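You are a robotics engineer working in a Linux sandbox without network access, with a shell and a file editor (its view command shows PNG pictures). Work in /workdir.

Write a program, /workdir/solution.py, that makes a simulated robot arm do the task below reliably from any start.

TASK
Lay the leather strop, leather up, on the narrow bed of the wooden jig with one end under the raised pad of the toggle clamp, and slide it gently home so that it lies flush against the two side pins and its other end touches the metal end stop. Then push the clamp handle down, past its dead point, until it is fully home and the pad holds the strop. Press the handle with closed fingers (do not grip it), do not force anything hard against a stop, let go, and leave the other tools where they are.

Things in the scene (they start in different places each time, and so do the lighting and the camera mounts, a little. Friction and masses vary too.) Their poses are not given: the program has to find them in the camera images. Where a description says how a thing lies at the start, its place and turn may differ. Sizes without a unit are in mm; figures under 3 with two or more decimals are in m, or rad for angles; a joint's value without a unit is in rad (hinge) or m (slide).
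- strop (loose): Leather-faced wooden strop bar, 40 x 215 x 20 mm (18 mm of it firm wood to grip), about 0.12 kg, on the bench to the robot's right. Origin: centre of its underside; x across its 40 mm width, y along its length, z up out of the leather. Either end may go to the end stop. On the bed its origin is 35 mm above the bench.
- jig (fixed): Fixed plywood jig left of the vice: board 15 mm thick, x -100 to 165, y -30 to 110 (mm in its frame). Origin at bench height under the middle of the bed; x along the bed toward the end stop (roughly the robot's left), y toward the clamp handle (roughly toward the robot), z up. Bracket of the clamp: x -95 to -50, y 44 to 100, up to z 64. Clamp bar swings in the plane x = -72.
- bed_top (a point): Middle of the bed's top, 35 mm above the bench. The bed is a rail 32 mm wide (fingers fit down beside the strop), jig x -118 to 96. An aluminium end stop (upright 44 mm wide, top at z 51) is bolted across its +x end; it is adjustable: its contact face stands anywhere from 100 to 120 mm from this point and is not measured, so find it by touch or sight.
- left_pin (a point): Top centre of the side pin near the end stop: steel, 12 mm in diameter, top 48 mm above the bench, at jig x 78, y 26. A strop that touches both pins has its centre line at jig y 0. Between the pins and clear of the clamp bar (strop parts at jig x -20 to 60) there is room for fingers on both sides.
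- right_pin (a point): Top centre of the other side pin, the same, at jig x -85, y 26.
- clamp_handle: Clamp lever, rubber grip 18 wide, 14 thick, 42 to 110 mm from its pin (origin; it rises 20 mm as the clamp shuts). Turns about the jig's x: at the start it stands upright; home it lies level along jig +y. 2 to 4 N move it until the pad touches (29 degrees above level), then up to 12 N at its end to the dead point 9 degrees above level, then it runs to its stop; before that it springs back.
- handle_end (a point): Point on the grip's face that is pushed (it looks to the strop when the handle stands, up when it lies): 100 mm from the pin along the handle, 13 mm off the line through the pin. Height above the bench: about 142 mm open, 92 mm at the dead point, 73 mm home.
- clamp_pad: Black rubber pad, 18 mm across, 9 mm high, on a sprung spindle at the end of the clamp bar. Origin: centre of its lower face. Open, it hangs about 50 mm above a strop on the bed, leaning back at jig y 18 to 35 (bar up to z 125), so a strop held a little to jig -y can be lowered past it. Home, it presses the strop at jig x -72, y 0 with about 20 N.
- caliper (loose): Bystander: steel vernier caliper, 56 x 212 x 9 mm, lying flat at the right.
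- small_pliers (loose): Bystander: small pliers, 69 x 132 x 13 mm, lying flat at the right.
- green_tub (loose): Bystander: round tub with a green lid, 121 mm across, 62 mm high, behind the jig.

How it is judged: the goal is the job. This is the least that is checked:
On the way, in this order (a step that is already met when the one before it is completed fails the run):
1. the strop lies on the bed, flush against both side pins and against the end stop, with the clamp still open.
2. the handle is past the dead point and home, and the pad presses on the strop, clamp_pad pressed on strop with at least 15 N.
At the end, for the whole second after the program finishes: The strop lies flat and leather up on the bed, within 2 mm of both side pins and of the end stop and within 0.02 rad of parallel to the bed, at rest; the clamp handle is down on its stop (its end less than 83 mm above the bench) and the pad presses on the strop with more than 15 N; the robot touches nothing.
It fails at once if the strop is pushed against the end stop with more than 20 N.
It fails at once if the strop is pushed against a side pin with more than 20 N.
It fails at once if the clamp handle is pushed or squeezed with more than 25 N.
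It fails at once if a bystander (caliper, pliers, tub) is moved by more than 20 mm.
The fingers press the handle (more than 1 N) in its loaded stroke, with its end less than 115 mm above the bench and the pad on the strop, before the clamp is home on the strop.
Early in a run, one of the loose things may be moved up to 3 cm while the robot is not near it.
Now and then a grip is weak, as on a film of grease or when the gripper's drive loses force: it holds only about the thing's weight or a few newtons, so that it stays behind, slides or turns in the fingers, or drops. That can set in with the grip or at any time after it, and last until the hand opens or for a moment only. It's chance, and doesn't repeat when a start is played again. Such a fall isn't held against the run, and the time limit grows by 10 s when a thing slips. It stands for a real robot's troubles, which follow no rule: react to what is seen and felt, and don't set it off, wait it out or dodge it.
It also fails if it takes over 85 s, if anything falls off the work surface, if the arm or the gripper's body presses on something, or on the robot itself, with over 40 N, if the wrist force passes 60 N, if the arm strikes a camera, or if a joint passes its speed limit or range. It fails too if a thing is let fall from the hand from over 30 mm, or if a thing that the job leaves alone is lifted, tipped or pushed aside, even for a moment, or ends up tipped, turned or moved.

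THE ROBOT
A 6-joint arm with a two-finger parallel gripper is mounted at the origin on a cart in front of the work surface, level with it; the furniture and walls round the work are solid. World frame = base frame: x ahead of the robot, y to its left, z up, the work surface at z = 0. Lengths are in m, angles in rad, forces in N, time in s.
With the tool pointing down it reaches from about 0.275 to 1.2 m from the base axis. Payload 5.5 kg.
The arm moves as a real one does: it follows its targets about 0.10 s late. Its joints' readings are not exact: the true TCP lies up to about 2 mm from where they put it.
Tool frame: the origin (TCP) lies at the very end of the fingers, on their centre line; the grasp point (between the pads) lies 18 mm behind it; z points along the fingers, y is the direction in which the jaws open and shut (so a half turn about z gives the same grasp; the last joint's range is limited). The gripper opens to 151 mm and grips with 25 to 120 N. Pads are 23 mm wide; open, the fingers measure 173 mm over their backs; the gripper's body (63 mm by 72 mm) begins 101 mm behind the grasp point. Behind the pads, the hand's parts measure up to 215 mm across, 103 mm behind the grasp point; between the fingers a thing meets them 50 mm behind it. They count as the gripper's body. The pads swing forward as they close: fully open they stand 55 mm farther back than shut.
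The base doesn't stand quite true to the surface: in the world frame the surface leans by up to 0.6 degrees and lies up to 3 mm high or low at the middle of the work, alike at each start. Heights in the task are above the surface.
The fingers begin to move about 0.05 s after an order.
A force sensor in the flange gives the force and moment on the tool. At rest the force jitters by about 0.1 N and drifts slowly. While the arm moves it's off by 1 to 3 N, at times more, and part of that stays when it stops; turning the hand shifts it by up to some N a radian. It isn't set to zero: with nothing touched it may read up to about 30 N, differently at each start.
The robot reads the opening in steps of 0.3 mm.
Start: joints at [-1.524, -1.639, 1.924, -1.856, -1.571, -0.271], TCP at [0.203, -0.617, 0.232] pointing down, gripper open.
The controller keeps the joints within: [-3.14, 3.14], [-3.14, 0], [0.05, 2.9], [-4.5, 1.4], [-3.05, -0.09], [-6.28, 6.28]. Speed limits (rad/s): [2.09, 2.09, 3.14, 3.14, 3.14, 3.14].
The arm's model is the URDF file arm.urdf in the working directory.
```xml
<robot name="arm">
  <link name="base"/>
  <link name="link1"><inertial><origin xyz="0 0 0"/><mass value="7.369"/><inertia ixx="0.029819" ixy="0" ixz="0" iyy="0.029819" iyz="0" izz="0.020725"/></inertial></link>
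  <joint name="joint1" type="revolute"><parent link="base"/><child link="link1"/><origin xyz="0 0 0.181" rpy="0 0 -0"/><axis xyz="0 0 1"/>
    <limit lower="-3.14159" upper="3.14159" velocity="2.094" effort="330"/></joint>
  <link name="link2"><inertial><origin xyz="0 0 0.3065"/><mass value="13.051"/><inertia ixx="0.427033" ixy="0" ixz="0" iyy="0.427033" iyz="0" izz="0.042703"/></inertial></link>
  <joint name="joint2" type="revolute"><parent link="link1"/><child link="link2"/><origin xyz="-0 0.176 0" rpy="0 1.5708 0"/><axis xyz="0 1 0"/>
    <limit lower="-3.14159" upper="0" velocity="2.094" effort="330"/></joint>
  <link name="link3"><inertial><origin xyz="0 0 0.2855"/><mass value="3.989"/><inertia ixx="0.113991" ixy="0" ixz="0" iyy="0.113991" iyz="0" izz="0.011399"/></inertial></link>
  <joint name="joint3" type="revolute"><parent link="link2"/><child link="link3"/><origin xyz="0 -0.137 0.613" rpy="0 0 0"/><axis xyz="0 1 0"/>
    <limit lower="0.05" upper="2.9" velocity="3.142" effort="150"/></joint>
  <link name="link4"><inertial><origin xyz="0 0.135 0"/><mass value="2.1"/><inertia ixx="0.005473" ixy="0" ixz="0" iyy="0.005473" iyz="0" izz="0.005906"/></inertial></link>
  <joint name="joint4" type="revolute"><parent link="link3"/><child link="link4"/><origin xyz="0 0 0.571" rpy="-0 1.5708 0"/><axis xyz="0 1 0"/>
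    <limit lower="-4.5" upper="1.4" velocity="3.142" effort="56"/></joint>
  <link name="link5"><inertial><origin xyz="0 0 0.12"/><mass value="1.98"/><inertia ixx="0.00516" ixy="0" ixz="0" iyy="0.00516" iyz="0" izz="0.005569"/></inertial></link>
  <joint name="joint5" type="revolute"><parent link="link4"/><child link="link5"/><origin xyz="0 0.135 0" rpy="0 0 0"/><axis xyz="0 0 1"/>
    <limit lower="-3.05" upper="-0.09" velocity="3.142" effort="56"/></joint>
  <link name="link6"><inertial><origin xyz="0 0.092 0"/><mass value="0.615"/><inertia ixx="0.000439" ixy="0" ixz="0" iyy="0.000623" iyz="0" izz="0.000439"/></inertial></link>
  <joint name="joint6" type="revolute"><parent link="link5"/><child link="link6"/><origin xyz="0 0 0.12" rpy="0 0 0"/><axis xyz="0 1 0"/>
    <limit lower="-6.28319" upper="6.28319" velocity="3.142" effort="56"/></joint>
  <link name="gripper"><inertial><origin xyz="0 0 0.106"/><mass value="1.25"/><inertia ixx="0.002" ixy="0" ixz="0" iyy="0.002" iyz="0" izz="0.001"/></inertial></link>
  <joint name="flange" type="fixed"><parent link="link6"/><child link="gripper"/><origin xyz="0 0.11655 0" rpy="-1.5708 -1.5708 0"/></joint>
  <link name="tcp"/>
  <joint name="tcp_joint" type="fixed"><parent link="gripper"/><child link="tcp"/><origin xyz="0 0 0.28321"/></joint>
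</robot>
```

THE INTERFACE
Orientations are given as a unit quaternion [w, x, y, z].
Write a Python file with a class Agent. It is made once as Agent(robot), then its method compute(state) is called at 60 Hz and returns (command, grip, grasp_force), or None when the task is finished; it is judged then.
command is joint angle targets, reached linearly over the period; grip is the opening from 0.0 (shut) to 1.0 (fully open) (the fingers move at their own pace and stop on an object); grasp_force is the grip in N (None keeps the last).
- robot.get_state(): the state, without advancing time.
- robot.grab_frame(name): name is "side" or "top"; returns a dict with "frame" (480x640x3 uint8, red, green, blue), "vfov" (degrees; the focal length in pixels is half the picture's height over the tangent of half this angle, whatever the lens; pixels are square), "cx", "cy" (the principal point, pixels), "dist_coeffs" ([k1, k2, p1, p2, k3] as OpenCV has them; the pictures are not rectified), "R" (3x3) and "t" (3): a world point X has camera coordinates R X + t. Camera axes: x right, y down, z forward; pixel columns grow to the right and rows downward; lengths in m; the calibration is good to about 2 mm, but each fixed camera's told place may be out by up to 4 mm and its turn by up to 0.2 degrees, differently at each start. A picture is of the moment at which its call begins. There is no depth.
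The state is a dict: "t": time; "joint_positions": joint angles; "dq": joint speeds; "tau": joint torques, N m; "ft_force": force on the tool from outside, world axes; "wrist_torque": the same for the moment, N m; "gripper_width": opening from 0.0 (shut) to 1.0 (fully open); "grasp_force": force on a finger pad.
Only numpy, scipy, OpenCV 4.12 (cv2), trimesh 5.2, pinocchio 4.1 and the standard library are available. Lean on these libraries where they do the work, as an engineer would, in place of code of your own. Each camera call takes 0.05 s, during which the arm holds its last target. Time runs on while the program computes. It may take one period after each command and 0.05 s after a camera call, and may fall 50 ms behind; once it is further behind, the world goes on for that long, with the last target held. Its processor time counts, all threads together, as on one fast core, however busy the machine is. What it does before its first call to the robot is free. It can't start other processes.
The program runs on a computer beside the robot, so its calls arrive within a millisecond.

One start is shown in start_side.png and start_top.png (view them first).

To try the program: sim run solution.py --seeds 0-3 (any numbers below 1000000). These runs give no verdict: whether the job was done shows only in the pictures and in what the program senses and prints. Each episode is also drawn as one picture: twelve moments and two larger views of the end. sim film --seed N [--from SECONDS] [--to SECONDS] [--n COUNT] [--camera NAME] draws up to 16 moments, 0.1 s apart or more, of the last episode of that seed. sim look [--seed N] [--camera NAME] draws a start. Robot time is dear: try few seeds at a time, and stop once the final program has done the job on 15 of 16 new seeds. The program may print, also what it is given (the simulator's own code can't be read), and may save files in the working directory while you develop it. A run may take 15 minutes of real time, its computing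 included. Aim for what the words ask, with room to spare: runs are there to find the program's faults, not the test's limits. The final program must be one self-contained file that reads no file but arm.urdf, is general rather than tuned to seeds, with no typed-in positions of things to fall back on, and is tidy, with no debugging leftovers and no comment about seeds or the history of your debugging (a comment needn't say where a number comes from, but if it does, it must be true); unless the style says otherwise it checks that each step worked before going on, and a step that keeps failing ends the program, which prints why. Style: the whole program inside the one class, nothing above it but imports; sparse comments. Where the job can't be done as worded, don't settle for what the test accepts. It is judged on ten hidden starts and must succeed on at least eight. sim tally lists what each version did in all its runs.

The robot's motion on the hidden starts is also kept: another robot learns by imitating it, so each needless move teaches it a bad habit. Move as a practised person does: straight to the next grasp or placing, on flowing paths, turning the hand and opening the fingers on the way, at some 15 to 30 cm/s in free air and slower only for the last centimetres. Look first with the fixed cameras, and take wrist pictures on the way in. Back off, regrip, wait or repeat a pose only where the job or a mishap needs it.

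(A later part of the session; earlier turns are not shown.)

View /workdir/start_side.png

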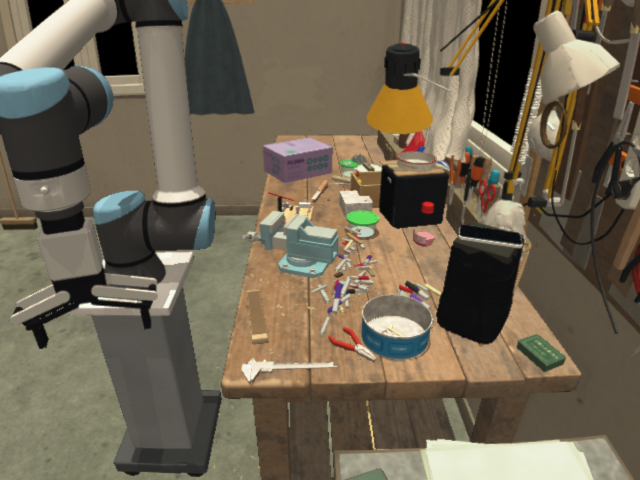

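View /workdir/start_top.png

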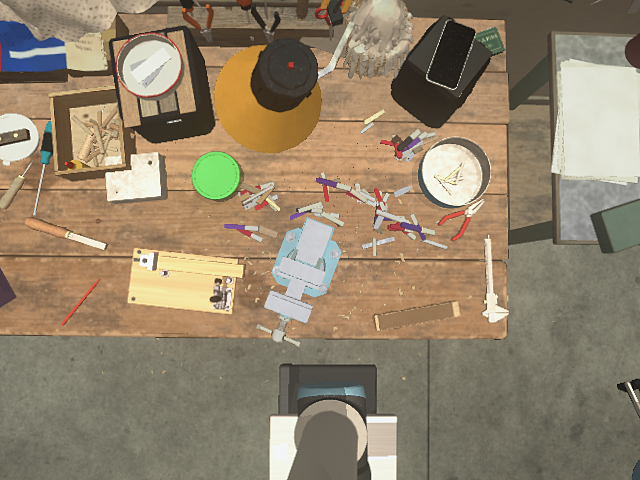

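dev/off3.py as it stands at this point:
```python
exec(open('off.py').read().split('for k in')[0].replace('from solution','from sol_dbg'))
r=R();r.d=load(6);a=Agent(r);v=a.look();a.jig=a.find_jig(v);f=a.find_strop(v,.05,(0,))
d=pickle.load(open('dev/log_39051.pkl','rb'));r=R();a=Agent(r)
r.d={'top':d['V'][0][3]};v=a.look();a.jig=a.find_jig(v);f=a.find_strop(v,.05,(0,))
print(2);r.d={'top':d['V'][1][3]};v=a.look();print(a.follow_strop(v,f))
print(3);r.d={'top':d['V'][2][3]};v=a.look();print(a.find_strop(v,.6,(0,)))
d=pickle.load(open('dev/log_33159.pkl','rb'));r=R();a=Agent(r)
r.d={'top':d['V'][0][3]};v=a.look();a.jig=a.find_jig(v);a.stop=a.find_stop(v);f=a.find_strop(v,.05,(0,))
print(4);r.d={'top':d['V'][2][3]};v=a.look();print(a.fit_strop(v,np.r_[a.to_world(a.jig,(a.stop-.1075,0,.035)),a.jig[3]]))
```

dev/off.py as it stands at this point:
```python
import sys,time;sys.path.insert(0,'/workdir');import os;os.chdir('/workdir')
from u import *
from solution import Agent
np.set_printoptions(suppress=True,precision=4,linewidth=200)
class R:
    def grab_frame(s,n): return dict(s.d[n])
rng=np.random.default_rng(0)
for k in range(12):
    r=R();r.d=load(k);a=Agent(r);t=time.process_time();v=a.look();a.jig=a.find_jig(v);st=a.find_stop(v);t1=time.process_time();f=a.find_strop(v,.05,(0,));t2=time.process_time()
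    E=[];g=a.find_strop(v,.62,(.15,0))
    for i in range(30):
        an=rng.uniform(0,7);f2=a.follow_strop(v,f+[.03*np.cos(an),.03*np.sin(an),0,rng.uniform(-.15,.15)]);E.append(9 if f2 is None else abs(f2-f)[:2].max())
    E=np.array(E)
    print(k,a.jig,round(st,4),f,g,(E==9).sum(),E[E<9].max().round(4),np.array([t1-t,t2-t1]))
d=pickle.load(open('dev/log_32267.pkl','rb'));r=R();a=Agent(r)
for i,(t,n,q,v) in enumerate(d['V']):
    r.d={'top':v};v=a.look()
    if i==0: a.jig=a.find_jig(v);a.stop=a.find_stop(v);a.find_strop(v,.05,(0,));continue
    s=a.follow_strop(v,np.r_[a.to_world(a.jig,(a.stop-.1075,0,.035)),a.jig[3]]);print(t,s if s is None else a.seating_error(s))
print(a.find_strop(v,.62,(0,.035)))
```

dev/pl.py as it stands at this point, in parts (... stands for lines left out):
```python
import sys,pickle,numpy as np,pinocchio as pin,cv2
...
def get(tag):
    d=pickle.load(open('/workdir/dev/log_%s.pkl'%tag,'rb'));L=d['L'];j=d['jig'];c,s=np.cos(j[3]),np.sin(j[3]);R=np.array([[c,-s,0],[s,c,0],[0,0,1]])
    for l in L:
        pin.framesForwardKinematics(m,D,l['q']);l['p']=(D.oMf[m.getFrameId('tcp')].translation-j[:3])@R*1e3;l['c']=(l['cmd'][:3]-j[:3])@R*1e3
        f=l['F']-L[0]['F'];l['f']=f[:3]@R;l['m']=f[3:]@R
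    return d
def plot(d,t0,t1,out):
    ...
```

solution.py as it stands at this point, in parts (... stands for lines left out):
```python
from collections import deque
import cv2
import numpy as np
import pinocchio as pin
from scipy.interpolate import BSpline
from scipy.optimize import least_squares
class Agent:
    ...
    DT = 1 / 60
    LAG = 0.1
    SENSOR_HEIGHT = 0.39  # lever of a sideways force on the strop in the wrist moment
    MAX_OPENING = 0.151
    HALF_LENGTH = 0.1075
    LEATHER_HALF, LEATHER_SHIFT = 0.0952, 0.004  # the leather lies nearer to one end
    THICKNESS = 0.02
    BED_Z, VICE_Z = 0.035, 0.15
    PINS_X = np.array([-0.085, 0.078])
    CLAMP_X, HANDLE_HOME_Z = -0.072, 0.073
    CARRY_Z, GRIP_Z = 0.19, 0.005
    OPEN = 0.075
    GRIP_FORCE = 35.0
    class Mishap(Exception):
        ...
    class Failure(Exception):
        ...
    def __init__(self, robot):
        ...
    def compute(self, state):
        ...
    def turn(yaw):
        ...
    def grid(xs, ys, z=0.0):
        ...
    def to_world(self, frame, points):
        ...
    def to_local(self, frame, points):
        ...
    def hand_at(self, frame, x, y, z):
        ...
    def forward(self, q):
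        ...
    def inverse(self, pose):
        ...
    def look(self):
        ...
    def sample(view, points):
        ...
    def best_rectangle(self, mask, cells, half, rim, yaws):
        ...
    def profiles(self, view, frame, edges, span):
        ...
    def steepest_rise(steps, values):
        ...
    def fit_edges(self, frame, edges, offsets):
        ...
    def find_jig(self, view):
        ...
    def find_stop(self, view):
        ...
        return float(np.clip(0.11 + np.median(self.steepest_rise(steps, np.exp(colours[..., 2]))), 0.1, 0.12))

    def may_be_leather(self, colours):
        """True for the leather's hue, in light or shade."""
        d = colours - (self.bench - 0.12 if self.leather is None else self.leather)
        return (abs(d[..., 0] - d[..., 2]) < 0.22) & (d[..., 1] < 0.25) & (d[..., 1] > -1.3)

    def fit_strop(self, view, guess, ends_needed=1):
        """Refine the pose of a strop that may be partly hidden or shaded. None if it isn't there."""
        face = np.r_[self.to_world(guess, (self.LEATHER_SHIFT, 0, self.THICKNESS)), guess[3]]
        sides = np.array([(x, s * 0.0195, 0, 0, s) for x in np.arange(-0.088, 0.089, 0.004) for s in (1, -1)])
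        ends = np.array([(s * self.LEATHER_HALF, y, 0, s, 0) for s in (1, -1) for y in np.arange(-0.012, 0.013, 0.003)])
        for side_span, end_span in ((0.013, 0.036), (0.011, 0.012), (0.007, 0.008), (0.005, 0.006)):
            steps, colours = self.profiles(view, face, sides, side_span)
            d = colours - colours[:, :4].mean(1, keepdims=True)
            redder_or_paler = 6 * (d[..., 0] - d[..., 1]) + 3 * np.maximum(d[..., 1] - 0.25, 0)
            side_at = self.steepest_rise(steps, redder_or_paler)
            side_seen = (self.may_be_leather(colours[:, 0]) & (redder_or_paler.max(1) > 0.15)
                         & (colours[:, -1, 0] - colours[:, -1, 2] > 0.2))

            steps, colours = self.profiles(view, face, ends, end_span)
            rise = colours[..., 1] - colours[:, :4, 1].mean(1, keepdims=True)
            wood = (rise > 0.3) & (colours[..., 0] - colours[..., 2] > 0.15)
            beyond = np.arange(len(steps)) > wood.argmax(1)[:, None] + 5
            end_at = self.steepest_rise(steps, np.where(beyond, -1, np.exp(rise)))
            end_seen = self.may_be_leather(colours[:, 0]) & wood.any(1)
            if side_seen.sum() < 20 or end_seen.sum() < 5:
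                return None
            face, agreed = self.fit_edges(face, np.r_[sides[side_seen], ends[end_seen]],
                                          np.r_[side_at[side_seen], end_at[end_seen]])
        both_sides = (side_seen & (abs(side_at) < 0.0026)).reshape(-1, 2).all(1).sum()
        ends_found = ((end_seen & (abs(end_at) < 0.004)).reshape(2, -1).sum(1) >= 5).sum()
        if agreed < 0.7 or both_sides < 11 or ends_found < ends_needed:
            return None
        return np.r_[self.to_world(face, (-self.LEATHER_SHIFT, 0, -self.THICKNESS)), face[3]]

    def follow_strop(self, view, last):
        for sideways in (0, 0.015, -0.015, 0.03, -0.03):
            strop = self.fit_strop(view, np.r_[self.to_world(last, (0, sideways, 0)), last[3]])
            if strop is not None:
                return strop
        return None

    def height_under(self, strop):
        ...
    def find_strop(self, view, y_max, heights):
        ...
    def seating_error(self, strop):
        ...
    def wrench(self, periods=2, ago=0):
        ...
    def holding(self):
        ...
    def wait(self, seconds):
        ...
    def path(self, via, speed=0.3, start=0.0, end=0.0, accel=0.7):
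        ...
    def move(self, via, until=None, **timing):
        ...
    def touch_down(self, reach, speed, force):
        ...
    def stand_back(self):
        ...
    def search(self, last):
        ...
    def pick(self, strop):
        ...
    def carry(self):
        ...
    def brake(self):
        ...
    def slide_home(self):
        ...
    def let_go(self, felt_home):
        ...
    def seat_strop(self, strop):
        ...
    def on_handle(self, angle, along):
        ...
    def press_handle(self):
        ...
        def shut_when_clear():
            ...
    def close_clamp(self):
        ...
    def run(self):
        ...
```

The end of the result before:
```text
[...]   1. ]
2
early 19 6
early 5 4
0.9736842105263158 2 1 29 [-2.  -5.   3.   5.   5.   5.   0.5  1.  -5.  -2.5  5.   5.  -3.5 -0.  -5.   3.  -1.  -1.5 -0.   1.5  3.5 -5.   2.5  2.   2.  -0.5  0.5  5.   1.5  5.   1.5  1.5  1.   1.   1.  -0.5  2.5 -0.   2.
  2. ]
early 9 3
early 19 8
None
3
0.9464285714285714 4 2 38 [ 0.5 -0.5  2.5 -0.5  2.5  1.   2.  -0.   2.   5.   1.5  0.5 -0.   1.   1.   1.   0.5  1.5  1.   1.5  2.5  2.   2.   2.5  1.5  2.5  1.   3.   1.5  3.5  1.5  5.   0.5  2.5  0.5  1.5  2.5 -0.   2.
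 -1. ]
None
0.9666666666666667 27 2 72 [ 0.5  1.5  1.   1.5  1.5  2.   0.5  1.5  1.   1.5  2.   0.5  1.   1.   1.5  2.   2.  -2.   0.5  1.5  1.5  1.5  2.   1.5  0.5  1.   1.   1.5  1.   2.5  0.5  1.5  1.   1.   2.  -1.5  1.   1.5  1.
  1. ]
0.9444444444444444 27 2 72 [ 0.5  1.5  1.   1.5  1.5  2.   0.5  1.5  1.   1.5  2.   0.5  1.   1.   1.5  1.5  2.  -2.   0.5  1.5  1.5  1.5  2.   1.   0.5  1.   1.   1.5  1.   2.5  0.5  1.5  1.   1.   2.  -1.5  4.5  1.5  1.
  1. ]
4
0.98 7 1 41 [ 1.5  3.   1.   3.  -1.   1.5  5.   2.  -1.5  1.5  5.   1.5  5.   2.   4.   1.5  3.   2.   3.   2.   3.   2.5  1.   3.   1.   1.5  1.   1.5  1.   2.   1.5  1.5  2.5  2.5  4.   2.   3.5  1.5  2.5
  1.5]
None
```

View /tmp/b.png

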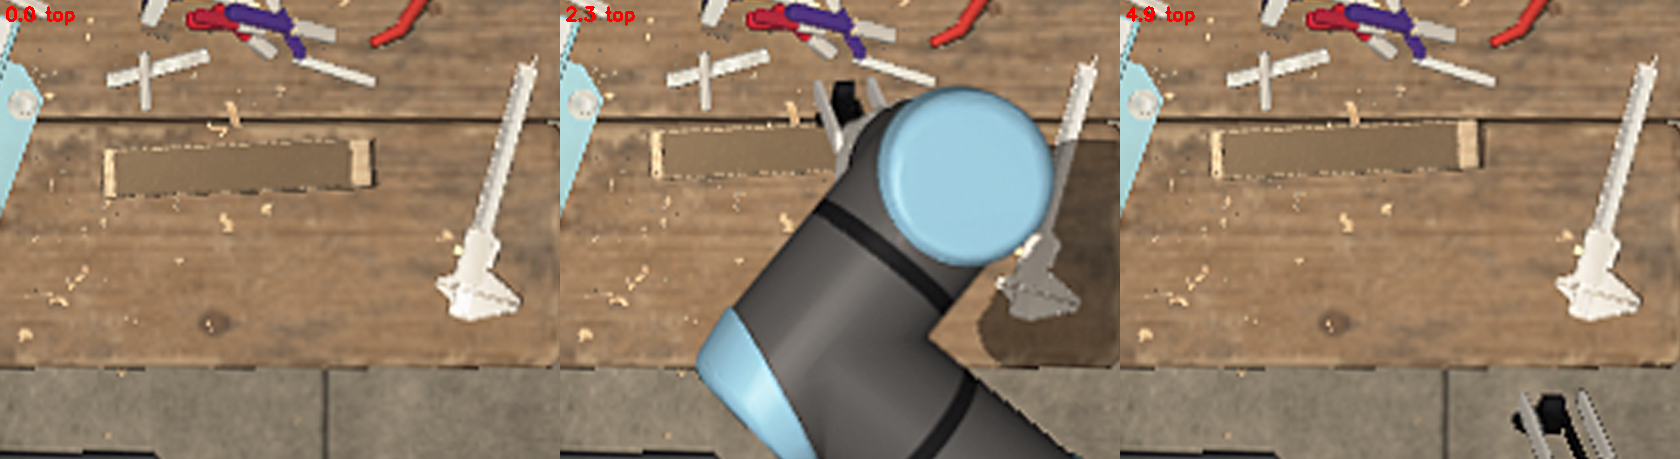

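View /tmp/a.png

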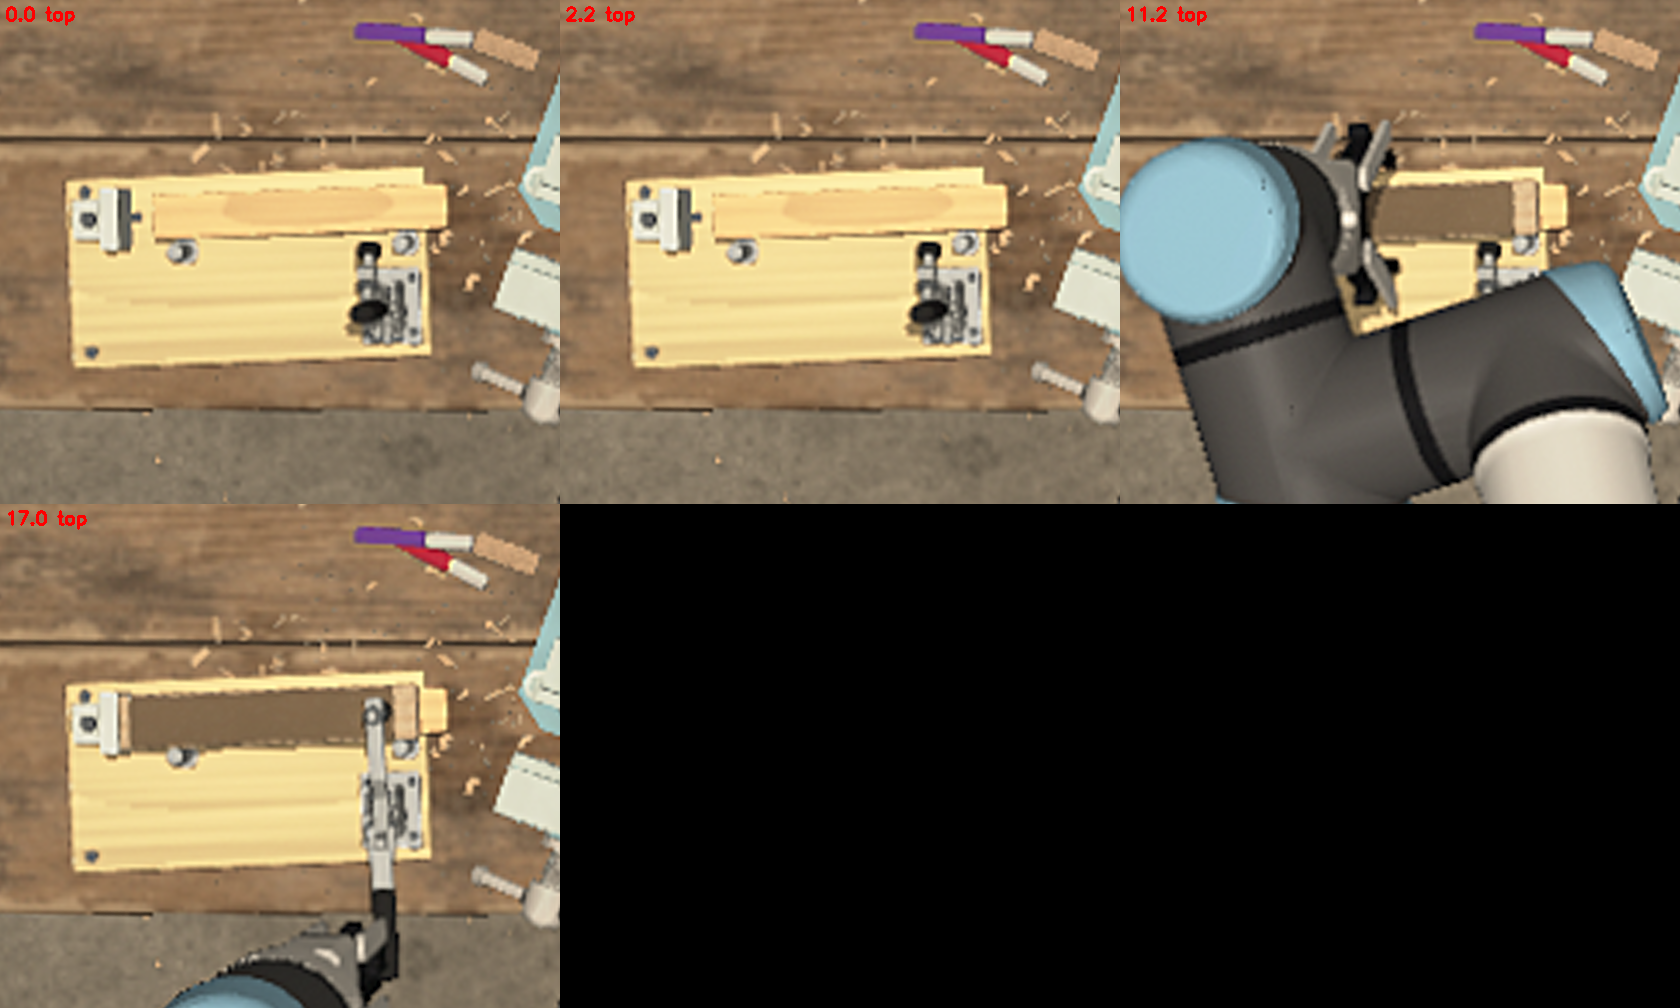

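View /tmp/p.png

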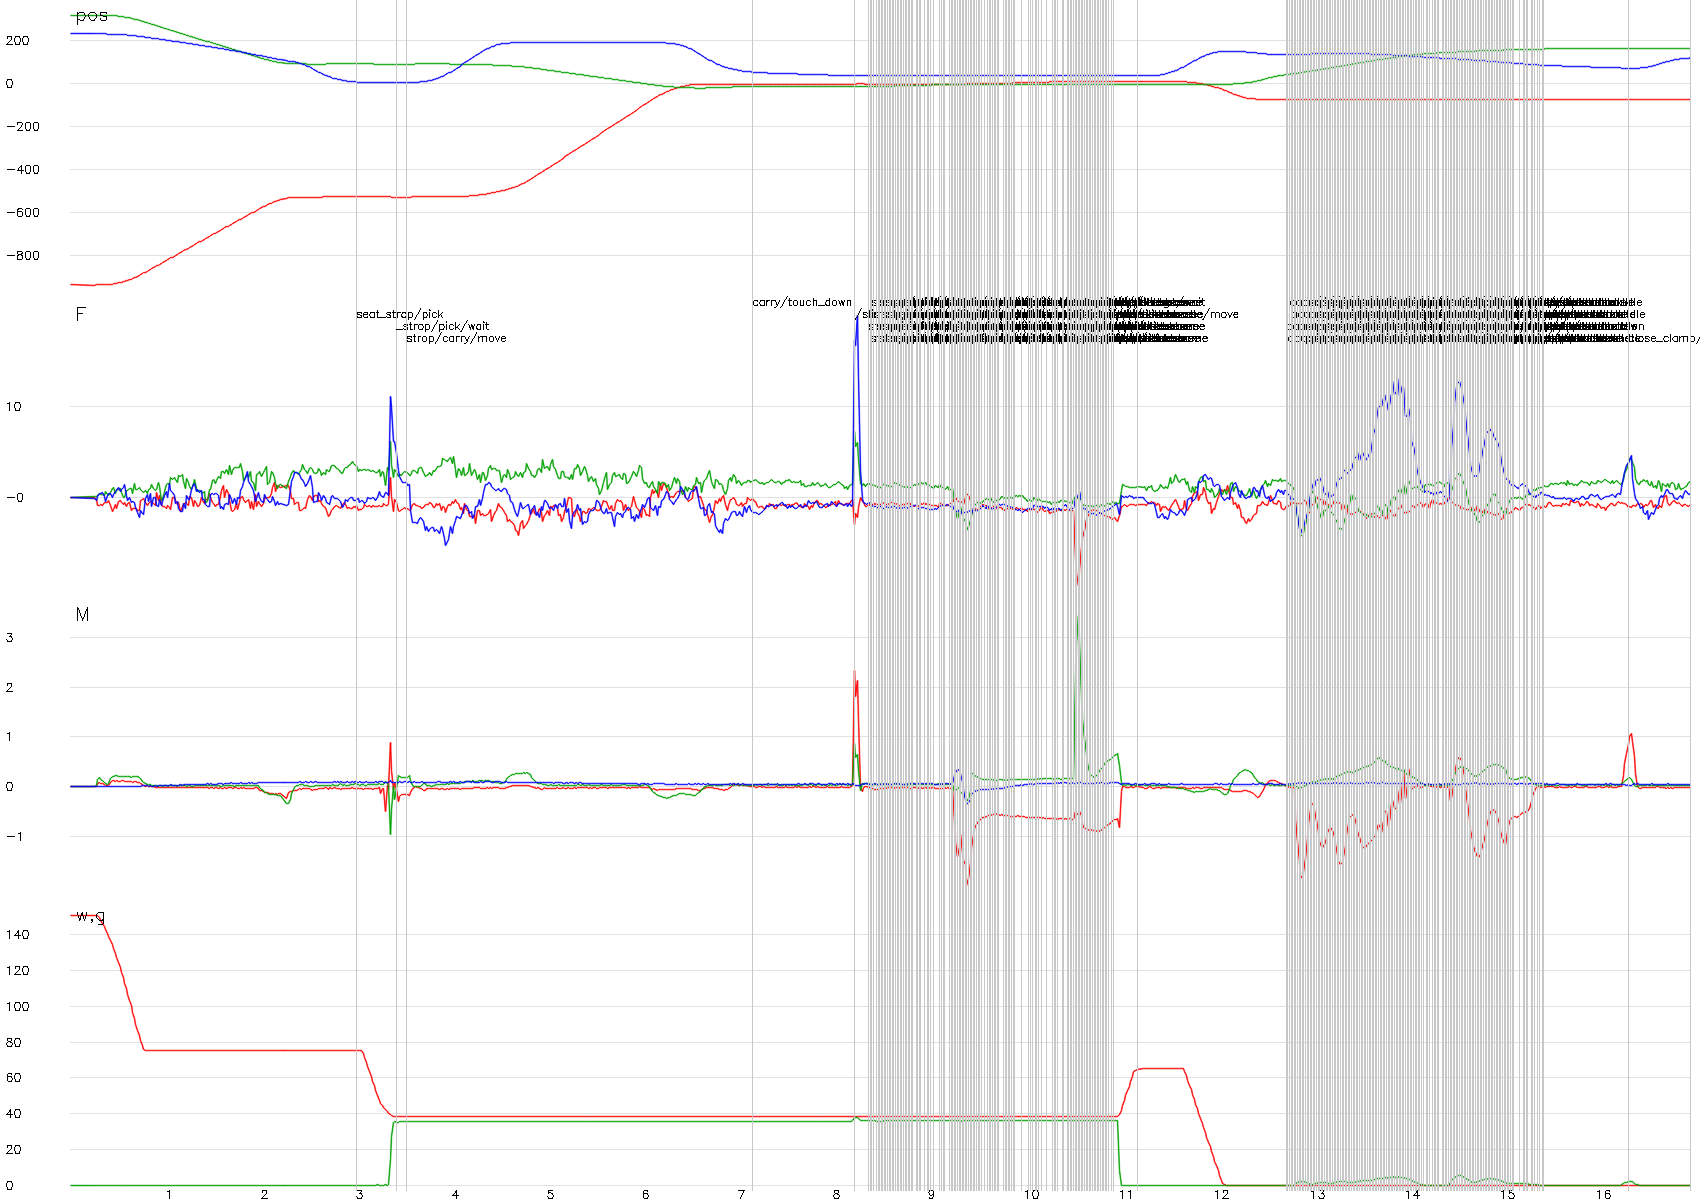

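```bash
cd /workdir/dev; python3 pl.py 33159 12.6 15.4 3 | cut -c1-130; python3 pl.py 33159 9.1 11 4 | cut -c1-130; cat > off3.py <<'E'
exec(open('off.py').read().split('for k in')[0])
np.set_printoptions(precision=1,linewidth=250)
P={6:[ 0.4948,-0.2312,0,1.137],1:[0.5091,-0.1714,0,1.62],10:[0.4448,-0.2185,0,1.0407],0:[0.4132,-0.1402,0,1.2408]}
cases=[(load(k)['top'],np.array(p)) for k,p in P.items()]
a=Agent(None)
for tag,i,st in(('32267',1,.114),('33159',2,.118)):
    d=pickle.load(open('dev/log_%s.pkl'%tag,'rb'));cases.append((d['V'][i][3],np.r_[a.to_world(d['jig'],(st-.1075,0,.035)),d['jig'][3]]))
for f,p in cases:
    r=R();r.d={'top':f};a.robot=r;v=a.look();face=p+[0,0,.02,0]
    sides = np.array([(x, s * 0.017, 0, 0, s) for s in(1,-1) for x in np.arange(-0.088, 0.089, 0.008) ])
    steps,c=a.profiles(v,face,sides,.01);c=np.exp(c);dd=np.linalg.norm(c-c[:,:4].mean(1,keepdims=True),axis=-1)
    print('noise',np.percentile(dd[:,4:11],[50,95]))
    for th in(8,12): print(th,(steps[(dd>th).argmax(1)]*1e3).reshape(2,-1))
E
python3 off3.py
```

```text
12.61 [-72.    40.22 136.  ] [-72.04  30.98 136.75] [-0.32  1.99 -0.17] [0.12 0.04 0.05] 0.0 0.0 [0.9 0.8 1.4]close_clamp/press_ha
12.66 [-72.    43.22 136.  ] [-72.01  35.6  136.27] [-0.74  1.95  0.57] [0.1  0.03 0.05] 0.0 0.0 [0.9 0.8 1.4]close_clamp/press_ha
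12.71 [-72.    46.22 136.  ] [-72.    39.33 136.05] [-1.14  1.8   0.85] [0.05 0.02 0.04] 0.0 0.0 [0.9 0.8 1.4]close_clamp/press_ha
12.76 [-72.    49.2  136.29] [-72.    42.54 136.  ] [-0.8   1.94  0.87] [0.01 0.02 0.04] 0.0 0.0 89 94.0 0.2close_clamp/press_hand
12.81 [-72.    52.25 137.11] [-71.99  45.58 136.03] [-0.43  1.26 -0.29] [-0.02  0.03  0.05] -0.0 0.0 88 94.1 -0.7close_clamp/press
12.86 [-72.    55.49 137.85] [-72.02  48.61 136.34] [-0.56 -0.7  -0.86] [-0.66  0.01  0.06] -0.0 0.7 86 94.1 -1.3close_clamp/press
12.91 [-72.    58.91 138.38] [-72.02  51.53 137.  ] [-0.56 -3.96 -3.86] [-1.78 -0.03  0.08] -0.0 2.1 84 93.9 -4.8close_clamp/press
12.96 [-72.    62.52 138.78] [-72.03  54.62 137.7 ] [-0.33 -2.88 -2.29] [-1.45  0.01  0.07] -0.0 1.7 82 93.7 -4.1close_clamp/press
13.01 [-72.    66.35 139.18] [-72.03  58.05 138.27] [-1.67  0.05  0.31] [-0.48  0.07  0.06] -0.0 0.5 79 93.7 -1.4close_clamp/press
13.06 [-72.    70.28 139.57] [-72.01  61.63 138.76] [-0.6   0.22  1.3 ] [-0.49  0.08  0.06] -0.0 0.7 77 93.7 0.4close_clamp/press_
13.11 [-72.    74.2  139.83] [-72.01  65.22 139.33] [-0.07 -1.6   2.21] [-1.1   0.12  0.06] -0.0 1.4 75 93.8 0.5close_clamp/press_
13.16 [-72.    78.1  139.89] [-71.99  68.97 139.8 ] [-0.82 -1.24  0.49] [-1.16  0.15  0.06] -0.0 1.4 73 93.8 -0.8close_clamp/press
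13.21 [-72.    81.96 139.76] [-72.    72.96 139.99] [-0.78 -1.13  0.69] [-0.85  0.14  0.06] -0.0 1.0 70 93.8 -1.3close_clamp/press
13.26 [-72.    85.85 139.72] [-72.02  76.93 140.02] [-0.31 -1.86  0.4 ] [-1.    0.17  0.07] -0.0 1.3 68 93.8 -1.7close_clamp/press
13.31 [-72.    89.71 139.58] [-72.    80.64 140.11] [-0.52 -3.35  2.05] [-1.51  0.21  0.06] -0.0 2.1 66 93.8 -0.9close_clamp/press
13.36 [-72.    93.54 139.31] [-71.99  84.33 140.21] [-1.23 -2.75  2.84] [-1.41  0.27  0.07] -0.0 2.1 63 93.8 -0.5close_clamp/press
13.41 [-72.    97.34 138.95] [-71.99  88.21 140.1 ] [-1.75 -0.69  2.82] [-0.77  0.28  0.06] -0.0 1.4 61 93.9 0.5close_clamp/press_
13.46 [-72.   101.12 138.47] [-71.99  92.14 139.81] [-1.68 -0.27  3.84] [-0.57  0.28  0.07] -0.0 1.4 59 94.0 1.4close_clamp/press_
13.51 [-72.   104.86 137.89] [-71.98  95.92 139.49] [-1.26 -1.01  4.93] [-0.91  0.33  0.07] -0.0 2.0 56 94.1 2.0close_clamp/press_
13.56 [-72.   108.53 137.14] [-71.99  99.57 139.14] [-1.74 -1.94  4.98] [-1.22  0.38  0.07] -0.0 2.3 54 94.2 1.3close_clamp/press_
13.61 [-72.   112.12 136.23] [-71.99 103.25 138.61] [-2.15 -1.99  4.36] [-1.18  0.4   0.07] -0.0 2.4 52 94.3 0.5close_clamp/press_
13.66 [-72.   115.64 135.15] [-71.98 106.9  137.93] [-1.84 -2.16  6.18] [-1.06  0.44  0.07] -0.0 2.7 50 94.4 1.2close_clamp/press_
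13.71 [-72.   119.09 133.84] [-71.98 110.4  137.17] [-1.87 -0.96  8.71] [-0.89  0.55  0.07] -0.0 3.4 47 94.6 3.3close_clamp/press_
13.76 [-72.   122.54 132.46] [-71.94 113.73 136.29] [-1.93 -1.2  10.83] [-0.71  0.55  0.07] -0.0 3.8 45 94.9 4.6close_clamp/press_
13.81 [-72.   125.82 130.99] [-71.93 117.18 135.15] [-2.32 -0.79 10.54] [-0.52  0.47  0.07] -0.0 3.9 43 95.1 5.0close_clamp/press_
13.86 [-72.   128.77 129.55] [-71.9  120.62 133.8 ] [-1.25 -0.96 10.21] [-0.68  0.38  0.07] -0.0 4.1 41 95.4 4.7close_clamp/press_
13.91 [-72.   131.46 128.18] [-71.88 123.84 132.44] [-1.7  -0.3  11.64] [-0.45  0.37  0.06] -0.0 4.5 39 95.7 5.3close_clamp/press_
13.96 [-72.   133.91 126.89] [-71.87 126.89 130.99] [-0.72  0.46 11.35] [-0.32  0.32  0.07] -0.0 4.2 37 96.1 5.3close_clamp/press_
14.01 [-72.   136.12 125.65] [-71.88 129.75 129.55] [-1.73  0.37  8.89] [-0.23  0.27  0.07] -0.0 3.5 36 96.4 4.9close_clamp/press_
14.06 [-72.   138.08 124.43] [-71.89 132.45 128.07] [-1.35  1.94  8.75] [0.37 0.25 0.06] 0.0 3.0 34 96.7 4.7close_clamp/press_hand
14.11 [-72.   139.78 123.24] [-71.92 134.94 126.58] [-1.17  1.13  4.6 ] [0.01 0.17 0.06] -0.0 1.7 33 96.8 1.8close_clamp/press_han
14.16 [-72.   141.24 122.08] [-71.95 137.21 125.1 ] [-0.45  0.98  2.06] [-0.03  0.1   0.06] -0.0 0.5 32 96.9 0.2close_clamp/press_
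14.21 [-72.   142.56 120.9 ] [-71.98 139.19 123.68] [-0.76  1.39  0.61] [0.03 0.03 0.05] -0.0 0.0 31 96.9 -0.7close_clamp/press_ha
14.26 [-72.   143.87 119.7 ] [-71.99 140.83 122.38] [-1.14  1.53  0.72] [0.01 0.03 0.05] -0.0 0.0 29 97.0 -0.4close_clamp/press_ha
14.31 [-72.   145.1  118.32] [-71.99 142.23 121.18] [-0.72  1.31  0.25] [-0.    0.03  0.04] -0.0 0.0 28 97.0 -0.6close_clamp/press
14.36 [-72.   146.28 116.84] [-71.99 143.54 119.96] [-0.74  1.75  0.51] [-0.01  0.02  0.05] 0.0 0.0 27 97.0 -0.2close_clamp/press_
14.41 [-72.   147.43 115.32] [-71.99 144.79 118.61] [-0.35  1.52  0.25] [-0.01  0.03  0.05] 0.0 0.0 26 97.1 -0.5close_clamp/press_
14.46 [-72.   148.54 113.78] [-72.   145.99 117.16] [ 0.03  1.55 -0.26] [-0.01  0.02  0.04] 0.0 0.0 25 97.1 -0.7close_clamp/press_
14.51 [-72.   149.66 112.24] [-71.97 146.94 115.82] [-0.46  1.34  7.84] [0.01 0.16 0.05] -0.0 3.7 24 97.2 1.7close_clamp/press_han
14.56 [-72.   150.93 110.75] [-71.91 147.65 114.73] [-0.83  2.55 12.48] [0.56 0.34 0.04] 0.0 5.2 23 97.4 4.9close_clamp/press_hand
14.61 [-72.   152.19 109.24] [-71.89 148.63 113.41] [-1.2   1.86 11.32] [0.4  0.39 0.05] 0.0 4.7 21 97.7 4.2close_clamp/press_hand
14.66 [-72.   153.3  107.66] [-71.91 149.87 111.88] [-1.35  0.06  6.8 ] [-0.33  0.34  0.06] -0.0 3.1 20 97.9 1.2close_clamp/press_
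14.71 [-72.   154.22 105.99] [-71.94 151.19 110.19] [-0.94 -1.45  2.73] [-1.07  0.24  0.07] -0.0 1.7 19 97.8 -2.2close_clamp/press
14.76 [-72.   155.01 104.28] [-71.96 152.36 108.5 ] [-0.84 -2.55  2.29] [-1.41  0.22  0.06] -0.0 1.7 18 97.7 -3.4close_clamp/press
14.81 [-72.   155.75 102.55] [-71.97 153.24 106.89] [-1.41 -2.01  4.35] [-1.27  0.28  0.06] -0.0 2.6 17 97.6 -3.0close_clamp/press
14.86 [-72.   156.53 100.83] [-71.95 154.   105.27] [-1.41 -0.92  7.1 ] [-0.81  0.38  0.05] -0.0 3.3 16 97.6 -1.3close_clamp/press
14.91 [-72.   157.33  99.12] [-71.95 154.78 103.61] [-1.59  0.04  7.52] [-0.49  0.43  0.05] -0.0 3.5 15 97.6 -0.4close_clamp/press
14.96 [-72.   158.12  97.39] [-71.96 155.6  101.88] [-1.92  0.16  6.21] [-0.54  0.44  0.05] -0.0 3.1 13 97.6 -0.2close_clamp/press
15.01 [-72.   158.82  95.63] [-71.97 156.43 100.11] [-2.28 -0.97  4.66] [-0.91  0.42  0.05] -0.0 2.3 12 97.6 -1.7close_clamp/press
15.06 [-72.   159.39  93.88] [-71.98 157.24  98.32] [-1.18 -1.78  2.12] [-1.16  0.33  0.06] -0.0 1.2 11 97.5 -3.2close_clamp/press
15.11 [-72.   159.89  92.25] [-71.98 158.13  96.4 ] [-1.69 -0.17  1.41] [-0.67  0.15  0.05] -0.0 0.7 10 97.5 -2.1close_clamp/press
15.16 [-72.   160.36  90.74] [-71.99 158.89  94.51] [-1.08  0.01  1.28] [-0.61  0.14  0.05] -0.0 0.7 9 97.4 -1.8close_clamp/press_
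15.21 [-72.   160.75  89.29] [-72.   159.45  92.86] [-1.38  0.17  1.28] [-0.59  0.16  0.05] -0.0 0.9 8 97.4 -1.7close_clamp/press_
15.26 [-72.   161.08  87.94] [-72.   159.91  91.34] [-0.78 -0.01  1.41] [-0.51  0.18  0.05] -0.0 0.9 7 97.3 -1.8close_clamp/press_
15.31 [-72.   161.38  86.7 ] [-72.   160.37  89.84] [-0.72  0.42  0.51] [-0.44  0.16  0.05] -0.0 0.5 7 97.3 -1.5close_clamp/press_
15.36 [-72.   161.65  85.55] [-71.99 160.82  88.41] [-1.05  0.92  0.3 ] [-0.09  0.04  0.05] -0.0 0.1 6 97.3 -1.1close_clamp/press_
9.11 [-1.5  -4.   36.84] [-1.53 -5.24 36.76] [-1.05  1.18 -1.04] [-0.03  0.05  0.05] 38.2 35.8 [0. 0. 0.]seat_strop/slide_home
9.18 [-1.5  -3.2  36.84] [-1.53 -4.44 36.75] [-0.82  0.96 -0.93] [-0.03  0.04  0.05] 38.2 35.8 [ 0.1 -0.   0. ]seat_strop/slide_ho
9.24 [-1.5  -2.4  36.84] [-1.53 -3.65 36.77] [-0.53  1.07 -0.89] [-0.04  0.05  0.05] 38.2 35.8 [ 0.1 -0.   0. ]seat_strop/slide_ho
9.31 [-1.5  -2.5  36.84] [-1.5  -3.04 36.85] [-0.32 -2.27 -1.54] [-1.41 -0.03  0.35] 38.2 35.9 [ 3.6 -0.  -0.2]seat_strop/slide_ho
9.38 [-1.5  -2.83 36.84] [-1.46 -2.89 36.98] [-0.68 -2.2  -1.55] [-1.48 -0.17 -0.09] 38.2 35.8 [ 1.   2.8 -0.5]seat_strop/slide_ho
9.44 [-0.7  -2.88 36.84] [-1.41 -3.04 37.12] [-0.3  -2.44 -1.36] [-1.55 -0.09 -0.25] 38.2 35.9 [ 0.1  3.9 -0.3]seat_strop/slide_ho
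9.51 [ 0.1  -2.88 36.84] [-1.12 -3.09 37.01] [-1.28 -0.61 -1.32] [-0.76  0.2  -0.09] 38.2 35.9 [0.1 1.8 0.4]seat_strop/slide_home
9.57 [ 0.9  -2.88 36.84] [-0.45 -3.04 36.92] [-0.76 -0.37 -0.85] [-0.62  0.15 -0.06] 38.2 35.9 [0.1 1.5 0.3]seat_strop/slide_home
9.64 [ 1.7  -2.87 36.84] [ 0.33 -3.01 36.89] [-1.15 -0.13 -1.19] [-0.58  0.13 -0.05] 38.2 35.9 [0.1 1.4 0.3]seat_strop/slide_home
9.71 [ 2.5  -2.86 36.84] [ 1.13 -2.99 36.87] [-0.86 -0.19 -0.91] [-0.55  0.13 -0.05] 38.2 35.9 [0.  1.3 0.2]seat_strop/slide_home
9.78 [ 3.3  -2.86 36.84] [ 1.92 -2.98 36.87] [-1.06  0.16 -0.75] [-0.57  0.14 -0.04] 38.2 35.9 [0.1 1.3 0.3]seat_strop/slide_home
9.84 [ 4.1  -2.85 36.84] [ 2.73 -2.97 36.86] [-1.21  0.05 -0.83] [-0.58  0.14 -0.01] 38.2 35.9 [0.3 1.1 0.3]seat_strop/slide_home
9.91 [ 4.9  -2.84 36.84] [ 3.53 -2.97 36.88] [-1.2   0.18 -1.26] [-0.59  0.14  0.02] 38.2 35.9 [0.5 1.  0.3]seat_strop/slide_home
9.97 [ 5.7  -2.83 36.84] [ 4.32 -2.96 36.86] [-1.07  0.14 -1.44] [-0.6   0.14  0.03] 38.2 35.9 [0.6 0.9 0.3]seat_strop/slide_home
10.04 [ 6.5  -2.83 36.84] [ 5.14 -2.96 36.88] [-1.5  -0.34 -1.17] [-0.62  0.14  0.04] 38.2 35.9 [0.6 0.9 0.3]seat_strop/slide_home
10.11 [ 7.3  -2.82 36.84] [ 5.93 -2.95 36.86] [-1.22  0.04 -0.86] [-0.62  0.14  0.05] 38.2 35.9 [0.7 0.9 0.3]seat_strop/slide_home
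10.18 [ 8.1  -2.81 36.84] [ 6.73 -2.95 36.88] [-1.15 -0.24 -0.94] [-0.63  0.16  0.06] 38.2 35.9 [0.7 0.8 0.3]seat_strop/slide_home
10.24 [ 8.9  -2.8  36.84] [ 7.52 -2.96 36.88] [-1.37 -0.35 -0.95] [-0.63  0.15  0.07] 38.2 35.9 [0.8 0.8 0.3]seat_strop/slide_home
10.31 [ 9.7  -2.8  36.84] [ 8.33 -2.95 36.88] [-1.47 -0.51 -1.31] [-0.65  0.15  0.06] 38.2 35.9 [0.8 0.9 0.3]seat_strop/slide_home
10.38 [10.5  -2.79 36.84] [ 9.13 -2.94 36.89] [-1.29 -0.44 -1.19] [-0.65  0.16  0.07] 38.2 35.9 [0.8 0.8 0.3]seat_strop/slide_home
10.44 [11.3  -2.79 36.84] [ 9.91 -2.94 36.87] [-1.38 -0.39 -0.74] [-0.65  0.15  0.07] 38.2 35.9 [0.8 0.8 0.3]seat_strop/slide_home
10.51 [12.1  -2.78 36.84] [10.73 -2.92 36.88] [-1.37 -0.75 -1.1 ] [-0.67  0.15  0.07] 38.2 35.9 [0.8 0.8 0.3]seat_strop/slide_home
10.57 [10.98 -2.77 36.84] [11.17 -2.91 36.83] [-9.48  0.01  0.41] [-0.57  3.45  0.08] 38.2 36.1 [0.8 0.6 8.8]seat_strop/slide_home
10.64 [10.92 -2.77 36.84] [10.92 -2.97 36.84] [-3.54 -0.83 -1.22] [-0.84  0.97  0.06] 38.2 36.0 [1.  1.1 2.4]seat_strop/slide_home
10.71 [10.97 -2.77 36.84] [10.89 -2.96 36.87] [-1.35 -0.96 -1.6 ] [-0.87  0.23  0.06] 38.2 35.9 [1.  1.2 0.5]seat_strop/slide_home
10.78 [11.04 -2.77 36.84] [10.89 -2.97 36.89] [-1.44 -0.98 -1.89] [-0.9   0.24  0.06] 38.2 35.9 [1.  1.3 0.5]seat_strop/slide_home
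10.84 [11.09 -2.78 36.84] [10.93 -2.96 36.9 ] [-1.96 -0.77 -1.5 ] [-0.83  0.43  0.07] 38.2 35.9 [1.  1.1 1. ]seat_strop/slide_home
10.91 [11.13 -2.78 36.84] [10.98 -2.93 36.88] [-2.16 -0.71 -1.12] [-0.74  0.54  0.07] 38.2 35.9 [0.9 1.  1.3]seat_strop/slide_home
10.97 [11.14 -2.78 36.84] [10.99 -2.92 36.88] [-2.46 -0.5  -0.64] [-0.67  0.65  0.09] 38.2 35.9 [0.9 0.8 1.4]seat_strop/let_go/wai
noise [1.  3.7]
8 [[-1.   2.   0.5  1.   0.  -1.5  2.   0.5  2.5 -1.5 -2.   0.  -2.  -2.   1.5  2.5 -0.5  1.5 -0.5 -1.5 -1.5  1.  -1.5]
 [-0.5  0.  -0.5  0.   0.   0.5  0.  -0.5  5.   4.5  5.5  2.5  0.5  0.   0.   0.   3.5  0.5  1.   0.5  0.   3.   0. ]]
12 [[ 0.   3.   0.5  3.   0.5  3.5  2.5  4.   3.  -1.  -1.5  2.  -1.5 -1.5  1.5  3.  -0.5  1.5  2.  -1.   0.   1.  -1.5]
 [ 0.   0.5 -0.5  0.5  0.   1.   0.5  0.   5.5 10.   6.   4.   1.   0.5  0.   0.5  3.5  1.   1.5  1.   0.   3.   0. ]]
noise [1.2 3.8]
8 [[-4.  -0.5  0.  -0.5 -0.5  2.5  0.5  0.5  0.   3.   0.  -0.5  0.   2.5 -0.5 -1.   0.  -1.5  1.  -1.5 -1.   0.  -1.5]
 [-6.   0.  -1.5 -0.5  0.  -1.  -1.5 -0.5  0.  -1.  -2.5  0.  -1.   0.  -1.  -2.  -2.5  0.  -1.5 -2.   0.5  1.5 -1. ]]
12 [[-3.   0.   0.5  1.5  0.   2.5  1.   5.   0.5  4.   0.5  0.   0.5  3.   0.  -0.5  4.  -0.5  3.  -1.   0.   0.5 -1. ]
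 [ 0.   4.5 -1.  -0.5  0.  -0.5 -1.  -0.5  0.5  1.5 -1.   0.   2.   0.5 -1.  -0.5 -1.   0.5 -1.  -0.5  1.   4.5 -0.5]]
noise [1.3 5.1]
8 [[-5.5 -1.  -2.  -3.   0.  -2.5  0.  -1.5 -2.   0.5 -3.  -1.  -1.  -1.   2.   1.  -1.5 -2.   1.5  0.5 -0.5 -2.5 -1. ]
 [-0.5 -0.5 -0.5 -0.5 -1.  -1.  -1.  -1.5  0.   0.   1.5 -0.5  0.  -0.5  0.   0.  -2.   0.  -1.5 -0.5  0.   0.  -0.5]]
12 [[ 2.  -1.  -1.5 -2.5  2.5 -2.   0.5 -1.  -2.   2.5 -2.5  0.  -0.5  0.   2.5  2.5 -1.  -2.   2.   2.5  0.   1.5  2.5]
 [ 0.  -0.5  0.   0.  -1.  -0.5 -0.5 -1.   1.   0.5  2.  -0.5  0.  -0.5  0.   3.5 -0.5  1.  -1.  -0.5  0.5  0.5  0. ]]
noise [1.2 3.5]
8 [[-2.  -1.5 -2.  -1.  -1.5 -1.5 -1.5 -0.5 -0.5 -1.  -1.   0.  -0.5  0.5  0.5 -2.  -2.  -1.5 -1.5 -0.5 -1.5 -1.  -0.5]
 [ 1.   1.5  0.   0.5 -0.5 -1.   3.   0.5 -1.5  2.5 -1.   0.5  0.5  0.  -0.5 -0.5 -4.5  0.5  0.  -1.  -1.  -1.  -0.5]]
12 [[-1.5 -1.5 -1.5 -1.  -1.  -1.5 -1.5  0.   0.  -0.5 -0.5  1.  -0.5  1.5  2.5 -1.  -1.5 -1.  -1.5 -0.5 -1.  -0.5  0. ]
 [ 1.5  1.5  4.5  1.  -0.5 -1.   3.5  1.5 -1.   4.5  4.   1.5  3.   0.  -0.5  0.  -2.5  1.   0.  -0.5 -1.  -0.5 -0.5]]
noise [ 1.3 19.8]
8 [[ -1.   -1.   -1.5  -2.5  -1.   -0.5  -1.   -1.   -1.   -1.5  -7.5  -5.5  -7.5   3.5  -7.5 -10.  -10.   -7.5  -6.   -6.5   7.5 -10.  -10. ]
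 [  0.5  -1.   -0.5   1.    1.   -1.5   0.5   0.5  -1.5  -1.    0.   -4.5  -6.5   2.   -8.    8.5 -10.   -3.5  -1.5  -5.    1.  -10.  -10. ]]
12 [[ -0.5  -1.   -1.    0.   -0.5   0.   -0.5  -0.5  -0.5  -1.   -7.   -2.   -7.5 -10.   -6.5 -10.  -10.   -7.    7.   -5.5   8.5 -10.  -10. ]
 [  0.5   1.5   1.    1.    1.    0.    1.    0.5   1.    1.    2.5  -1.5  -6.    5.   -8.   10.  -10.   -3.    2.   -2.5   1.5 -10.  -10. ]]
noise [ 1.3 22.5]
8 [[  0.   -1.5   0.   -0.5  -1.   -1.5  -1.    1.5  -2.5  -1.   -1.   -1.5  -2.5  -0.5 -10.  -10.    5.    0.5  -1.5  -4.5  -2.   -1.5 -10. ]
 [ -2.5  -1.   -2.    0.   -2.5  -2.5  -1.   -2.   -2.   -2.5  -3.   -4.5  -2.5  -3.5 -10.  -10.   -1.5 -10.  -10.   -8.   -8.   -6.    1.5]]
12 [[  0.5   0.    0.5   0.   -0.5  -1.    0.    2.   -0.5  -0.5  -0.5  -1.   -1.5   0.  -10.   -8.5   6.    3.5   1.   -4.   -1.    1.5 -10. ]
 [ -1.   -0.5  -1.    0.5  -0.5  -1.5   1.   -1.   -1.5   1.   -2.   -4.   -2.   -3.5 -10.  -10.   -1.  -10.  -10.   -8.   -7.5  -4.    2. ]]
```

```bash
cd /workdir; python3 - <<'E'
s=open('solution.py').read()
a=s.index("    def fit_strop");b=s.index("    def follow_strop")
s=s[:a]+'''    def fit_strop(self, view, guess, ends_needed=1):
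        """Refine the pose of a strop that may be partly hidden or shaded. None if it isn't there."""
        face = np.r_[self.to_world(guess, (self.LEATHER_SHIFT, 0, self.THICKNESS)), guess[3]]
        sides = np.array([(x, s * 0.0168, 0, 0, s) for x in np.arange(-0.09, 0.091, 0.003) for s in (1, -1)])
        ends = np.array([(s * self.LEATHER_HALF, y, 0, s, 0) for s in (1, -1) for y in np.arange(-0.012, 0.013, 0.003)])
        for end_span in (0.036, 0.036, 0.008):
            # The leather is of one even colour: its sides lie where that first changes.
            steps, colours = self.profiles(view, face, sides, 0.016)
            rgb = np.exp(colours)
            changed = np.linalg.norm(rgb - rgb[:, :4].mean(1, keepdims=True), axis=-1) > 8.5
            side_at = steps[changed.argmax(1)]
            width_fits = np.repeat(abs(side_at.reshape(-1, 2).sum(1)) < 0.0035, 2)
            side_seen = width_fits & changed.any(1) & self.may_be_leather(colours[:, 0])

            steps, colours = self.profiles(view, face, ends, end_span)
            rise = colours[..., 1] - colours[:, :4, 1].mean(1, keepdims=True)
            wood = (rise > 0.3) & (colours[..., 0] - colours[..., 2] > 0.15)
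            beyond = np.arange(len(steps)) > wood.argmax(1)[:, None] + 5
            end_at = self.steepest_rise(steps, np.where(beyond, -1, np.exp(rise)))
            end_seen = self.may_be_leather(colours[:, 0]) & wood.any(1)
            if side_seen.sum() < 16 or end_seen.sum() < 3:
                return None
            face, agreed = self.fit_edges(face, np.r_[sides[side_seen], ends[end_seen]],
                                          np.r_[side_at[side_seen], end_at[end_seen]])
        ends_found = ((end_seen & (abs(end_at) < 0.004)).reshape(2, -1).sum(1) >= 5).sum()
        if agreed < 0.7 or side_seen.sum() < 28 or ends_found < ends_needed:
            return None
        return np.r_[self.to_world(face, (-self.LEATHER_SHIFT, 0, -self.THICKNESS)), face[3]]

'''+s[b:]
open('solution.py','w').write(s)
E
cd dev; cat > off4.py <<'E'
exec(open('off.py').read().split('for k in')[0])
import glob
for fn in sorted(glob.glob('dev/log_*.pkl')):
    d=pickle.load(open(fn,'rb'));r=R();a=Agent(r);out=[]
    for i,(t,n,q,v) in enumerate(d['V']):
        r.d={'top':v};v=a.look()
        if i==0: a.jig=a.find_jig(v);a.stop=a.find_stop(v);f=a.find_strop(v,.05,(0,));print(fn,f);continue
        p=a.forward(q)
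        t0=time.process_time()
        if p[1]<0: s=a.follow_strop(v,f);print('  %.1f pick'%t,s if s is None else s-f,round(time.process_time()-t0,3))
        else: s=a.follow_strop(v,np.r_[a.to_world(a.jig,(a.stop-.1075,0,.035)),a.jig[3]]);print('  %.1f'%t,s if s is None else a.seating_error(s))
E
OMP_NUM_THREADS=1 python3 off.py;OMP_NUM_THREADS=1 python3 off4.py
```

```text
0 [0.4965 0.3227 0.     1.621 ] 0.114 [ 0.4135 -0.1403  0.      1.2451] [ 0.4135 -0.1403  0.      1.2451] 0 0.0001 [0.2322 0.2009]
1 [0.551  0.3905 0.     1.4885] 0.1025 [ 0.5089 -0.1714  0.      1.6137] [ 0.5089 -0.1714  0.      1.6137] 0 0.0001 [0.2061 0.196 ]
2 [0.4654 0.3486 0.     1.5935] 0.104 [ 0.4925 -0.2337  0.      1.6253] [ 0.4925 -0.2337  0.      1.6253] 0 0.0001 [0.2268 0.1953]
3 [0.4887 0.3316 0.     1.6073] 0.118 [ 0.4163 -0.1993  0.      1.3414] [ 0.4163 -0.1993  0.      1.3414] 0 0.0001 [0.1396 0.1786]
4 [0.5483 0.3212 0.     1.4408] 0.113 [ 0.4509 -0.2357  0.      1.8782] [ 0.4509 -0.2357  0.      1.8782] 0 0.0002 [0.2141 0.1978]
5 [0.5298 0.3495 0.     1.5038] 0.1025 [ 0.4101 -0.1613  0.      1.632 ] [ 0.4101 -0.1613  0.      1.632 ] 0 0.0001 [0.1379 0.192 ]
6 [0.5267 0.3009 0.     1.5333] 0.12 [ 0.4947 -0.2312  0.      1.1316] [ 0.4947 -0.2312  0.      1.1316] 0 0.0002 [0.1354 0.1945]
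7 [0.5386 0.3361 0.     1.4894] 0.1075 [ 0.4384 -0.2071  0.      0.9291] [ 0.4384 -0.2071  0.      0.9291] 0 0.0002 [0.1482 0.2206]
8 [0.5493 0.3979 0.     1.6539] 0.1185 [ 0.4491 -0.204   0.      1.3816] [ 0.4491 -0.204   0.      1.3816] 0 0.0001 [0.1963 0.209 ]
9 [0.509  0.3153 0.     1.6605] 0.118 [ 0.4237 -0.2389  0.      1.3806] [ 0.4237 -0.2389  0.      1.3806] 0 0.0001 [0.1858 0.2059]
10 [0.4942 0.3476 0.     1.4264] 0.1045 [ 0.4449 -0.2185  0.      1.0423] [ 0.4449 -0.2185  0.      1.0423] 0 0.0018 [0.145  0.1705]
11 [0.5283 0.3766 0.     1.6208] 0.118 [ 0.489  -0.2352  0.      1.8369] [ 0.489  -0.2352  0.      1.8369] 0 0.0001 [0.1358 0.2   ]
15.6333 [-0.0001 -0.0013  0.0003]
17.1 [-0.0004  0.0003  0.0003]
25.0833 [ 0.0007 -0.0005 -0.0001]
[0.4961 0.329  0.035  1.6154]
dev/log_32267.pkl [ 0.4135 -0.1403  0.      1.2451]
  15.6 [-0.0001 -0.0013  0.0003]
  17.1 [-0.0004  0.0003  0.0003]
  25.1 [ 0.0007 -0.0005 -0.0001]
dev/log_33159.pkl [ 0.4163 -0.1993  0.      1.3414]
  2.2 pick [-0.      0.      0.     -0.0024] 0.015
  11.2 [ 0.0005  0.0005 -0.0009]
  17.0 [ 0.0006  0.0007 -0.0011]
dev/log_39051.pkl [ 0.5089 -0.1714  0.      1.6137]
  2.3 pick [ 0.0146  0.0108  0.     -0.0051] 0.013
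  4.9 pick [ 0.0148  0.0106  0.     -0.0009] 0.011
```

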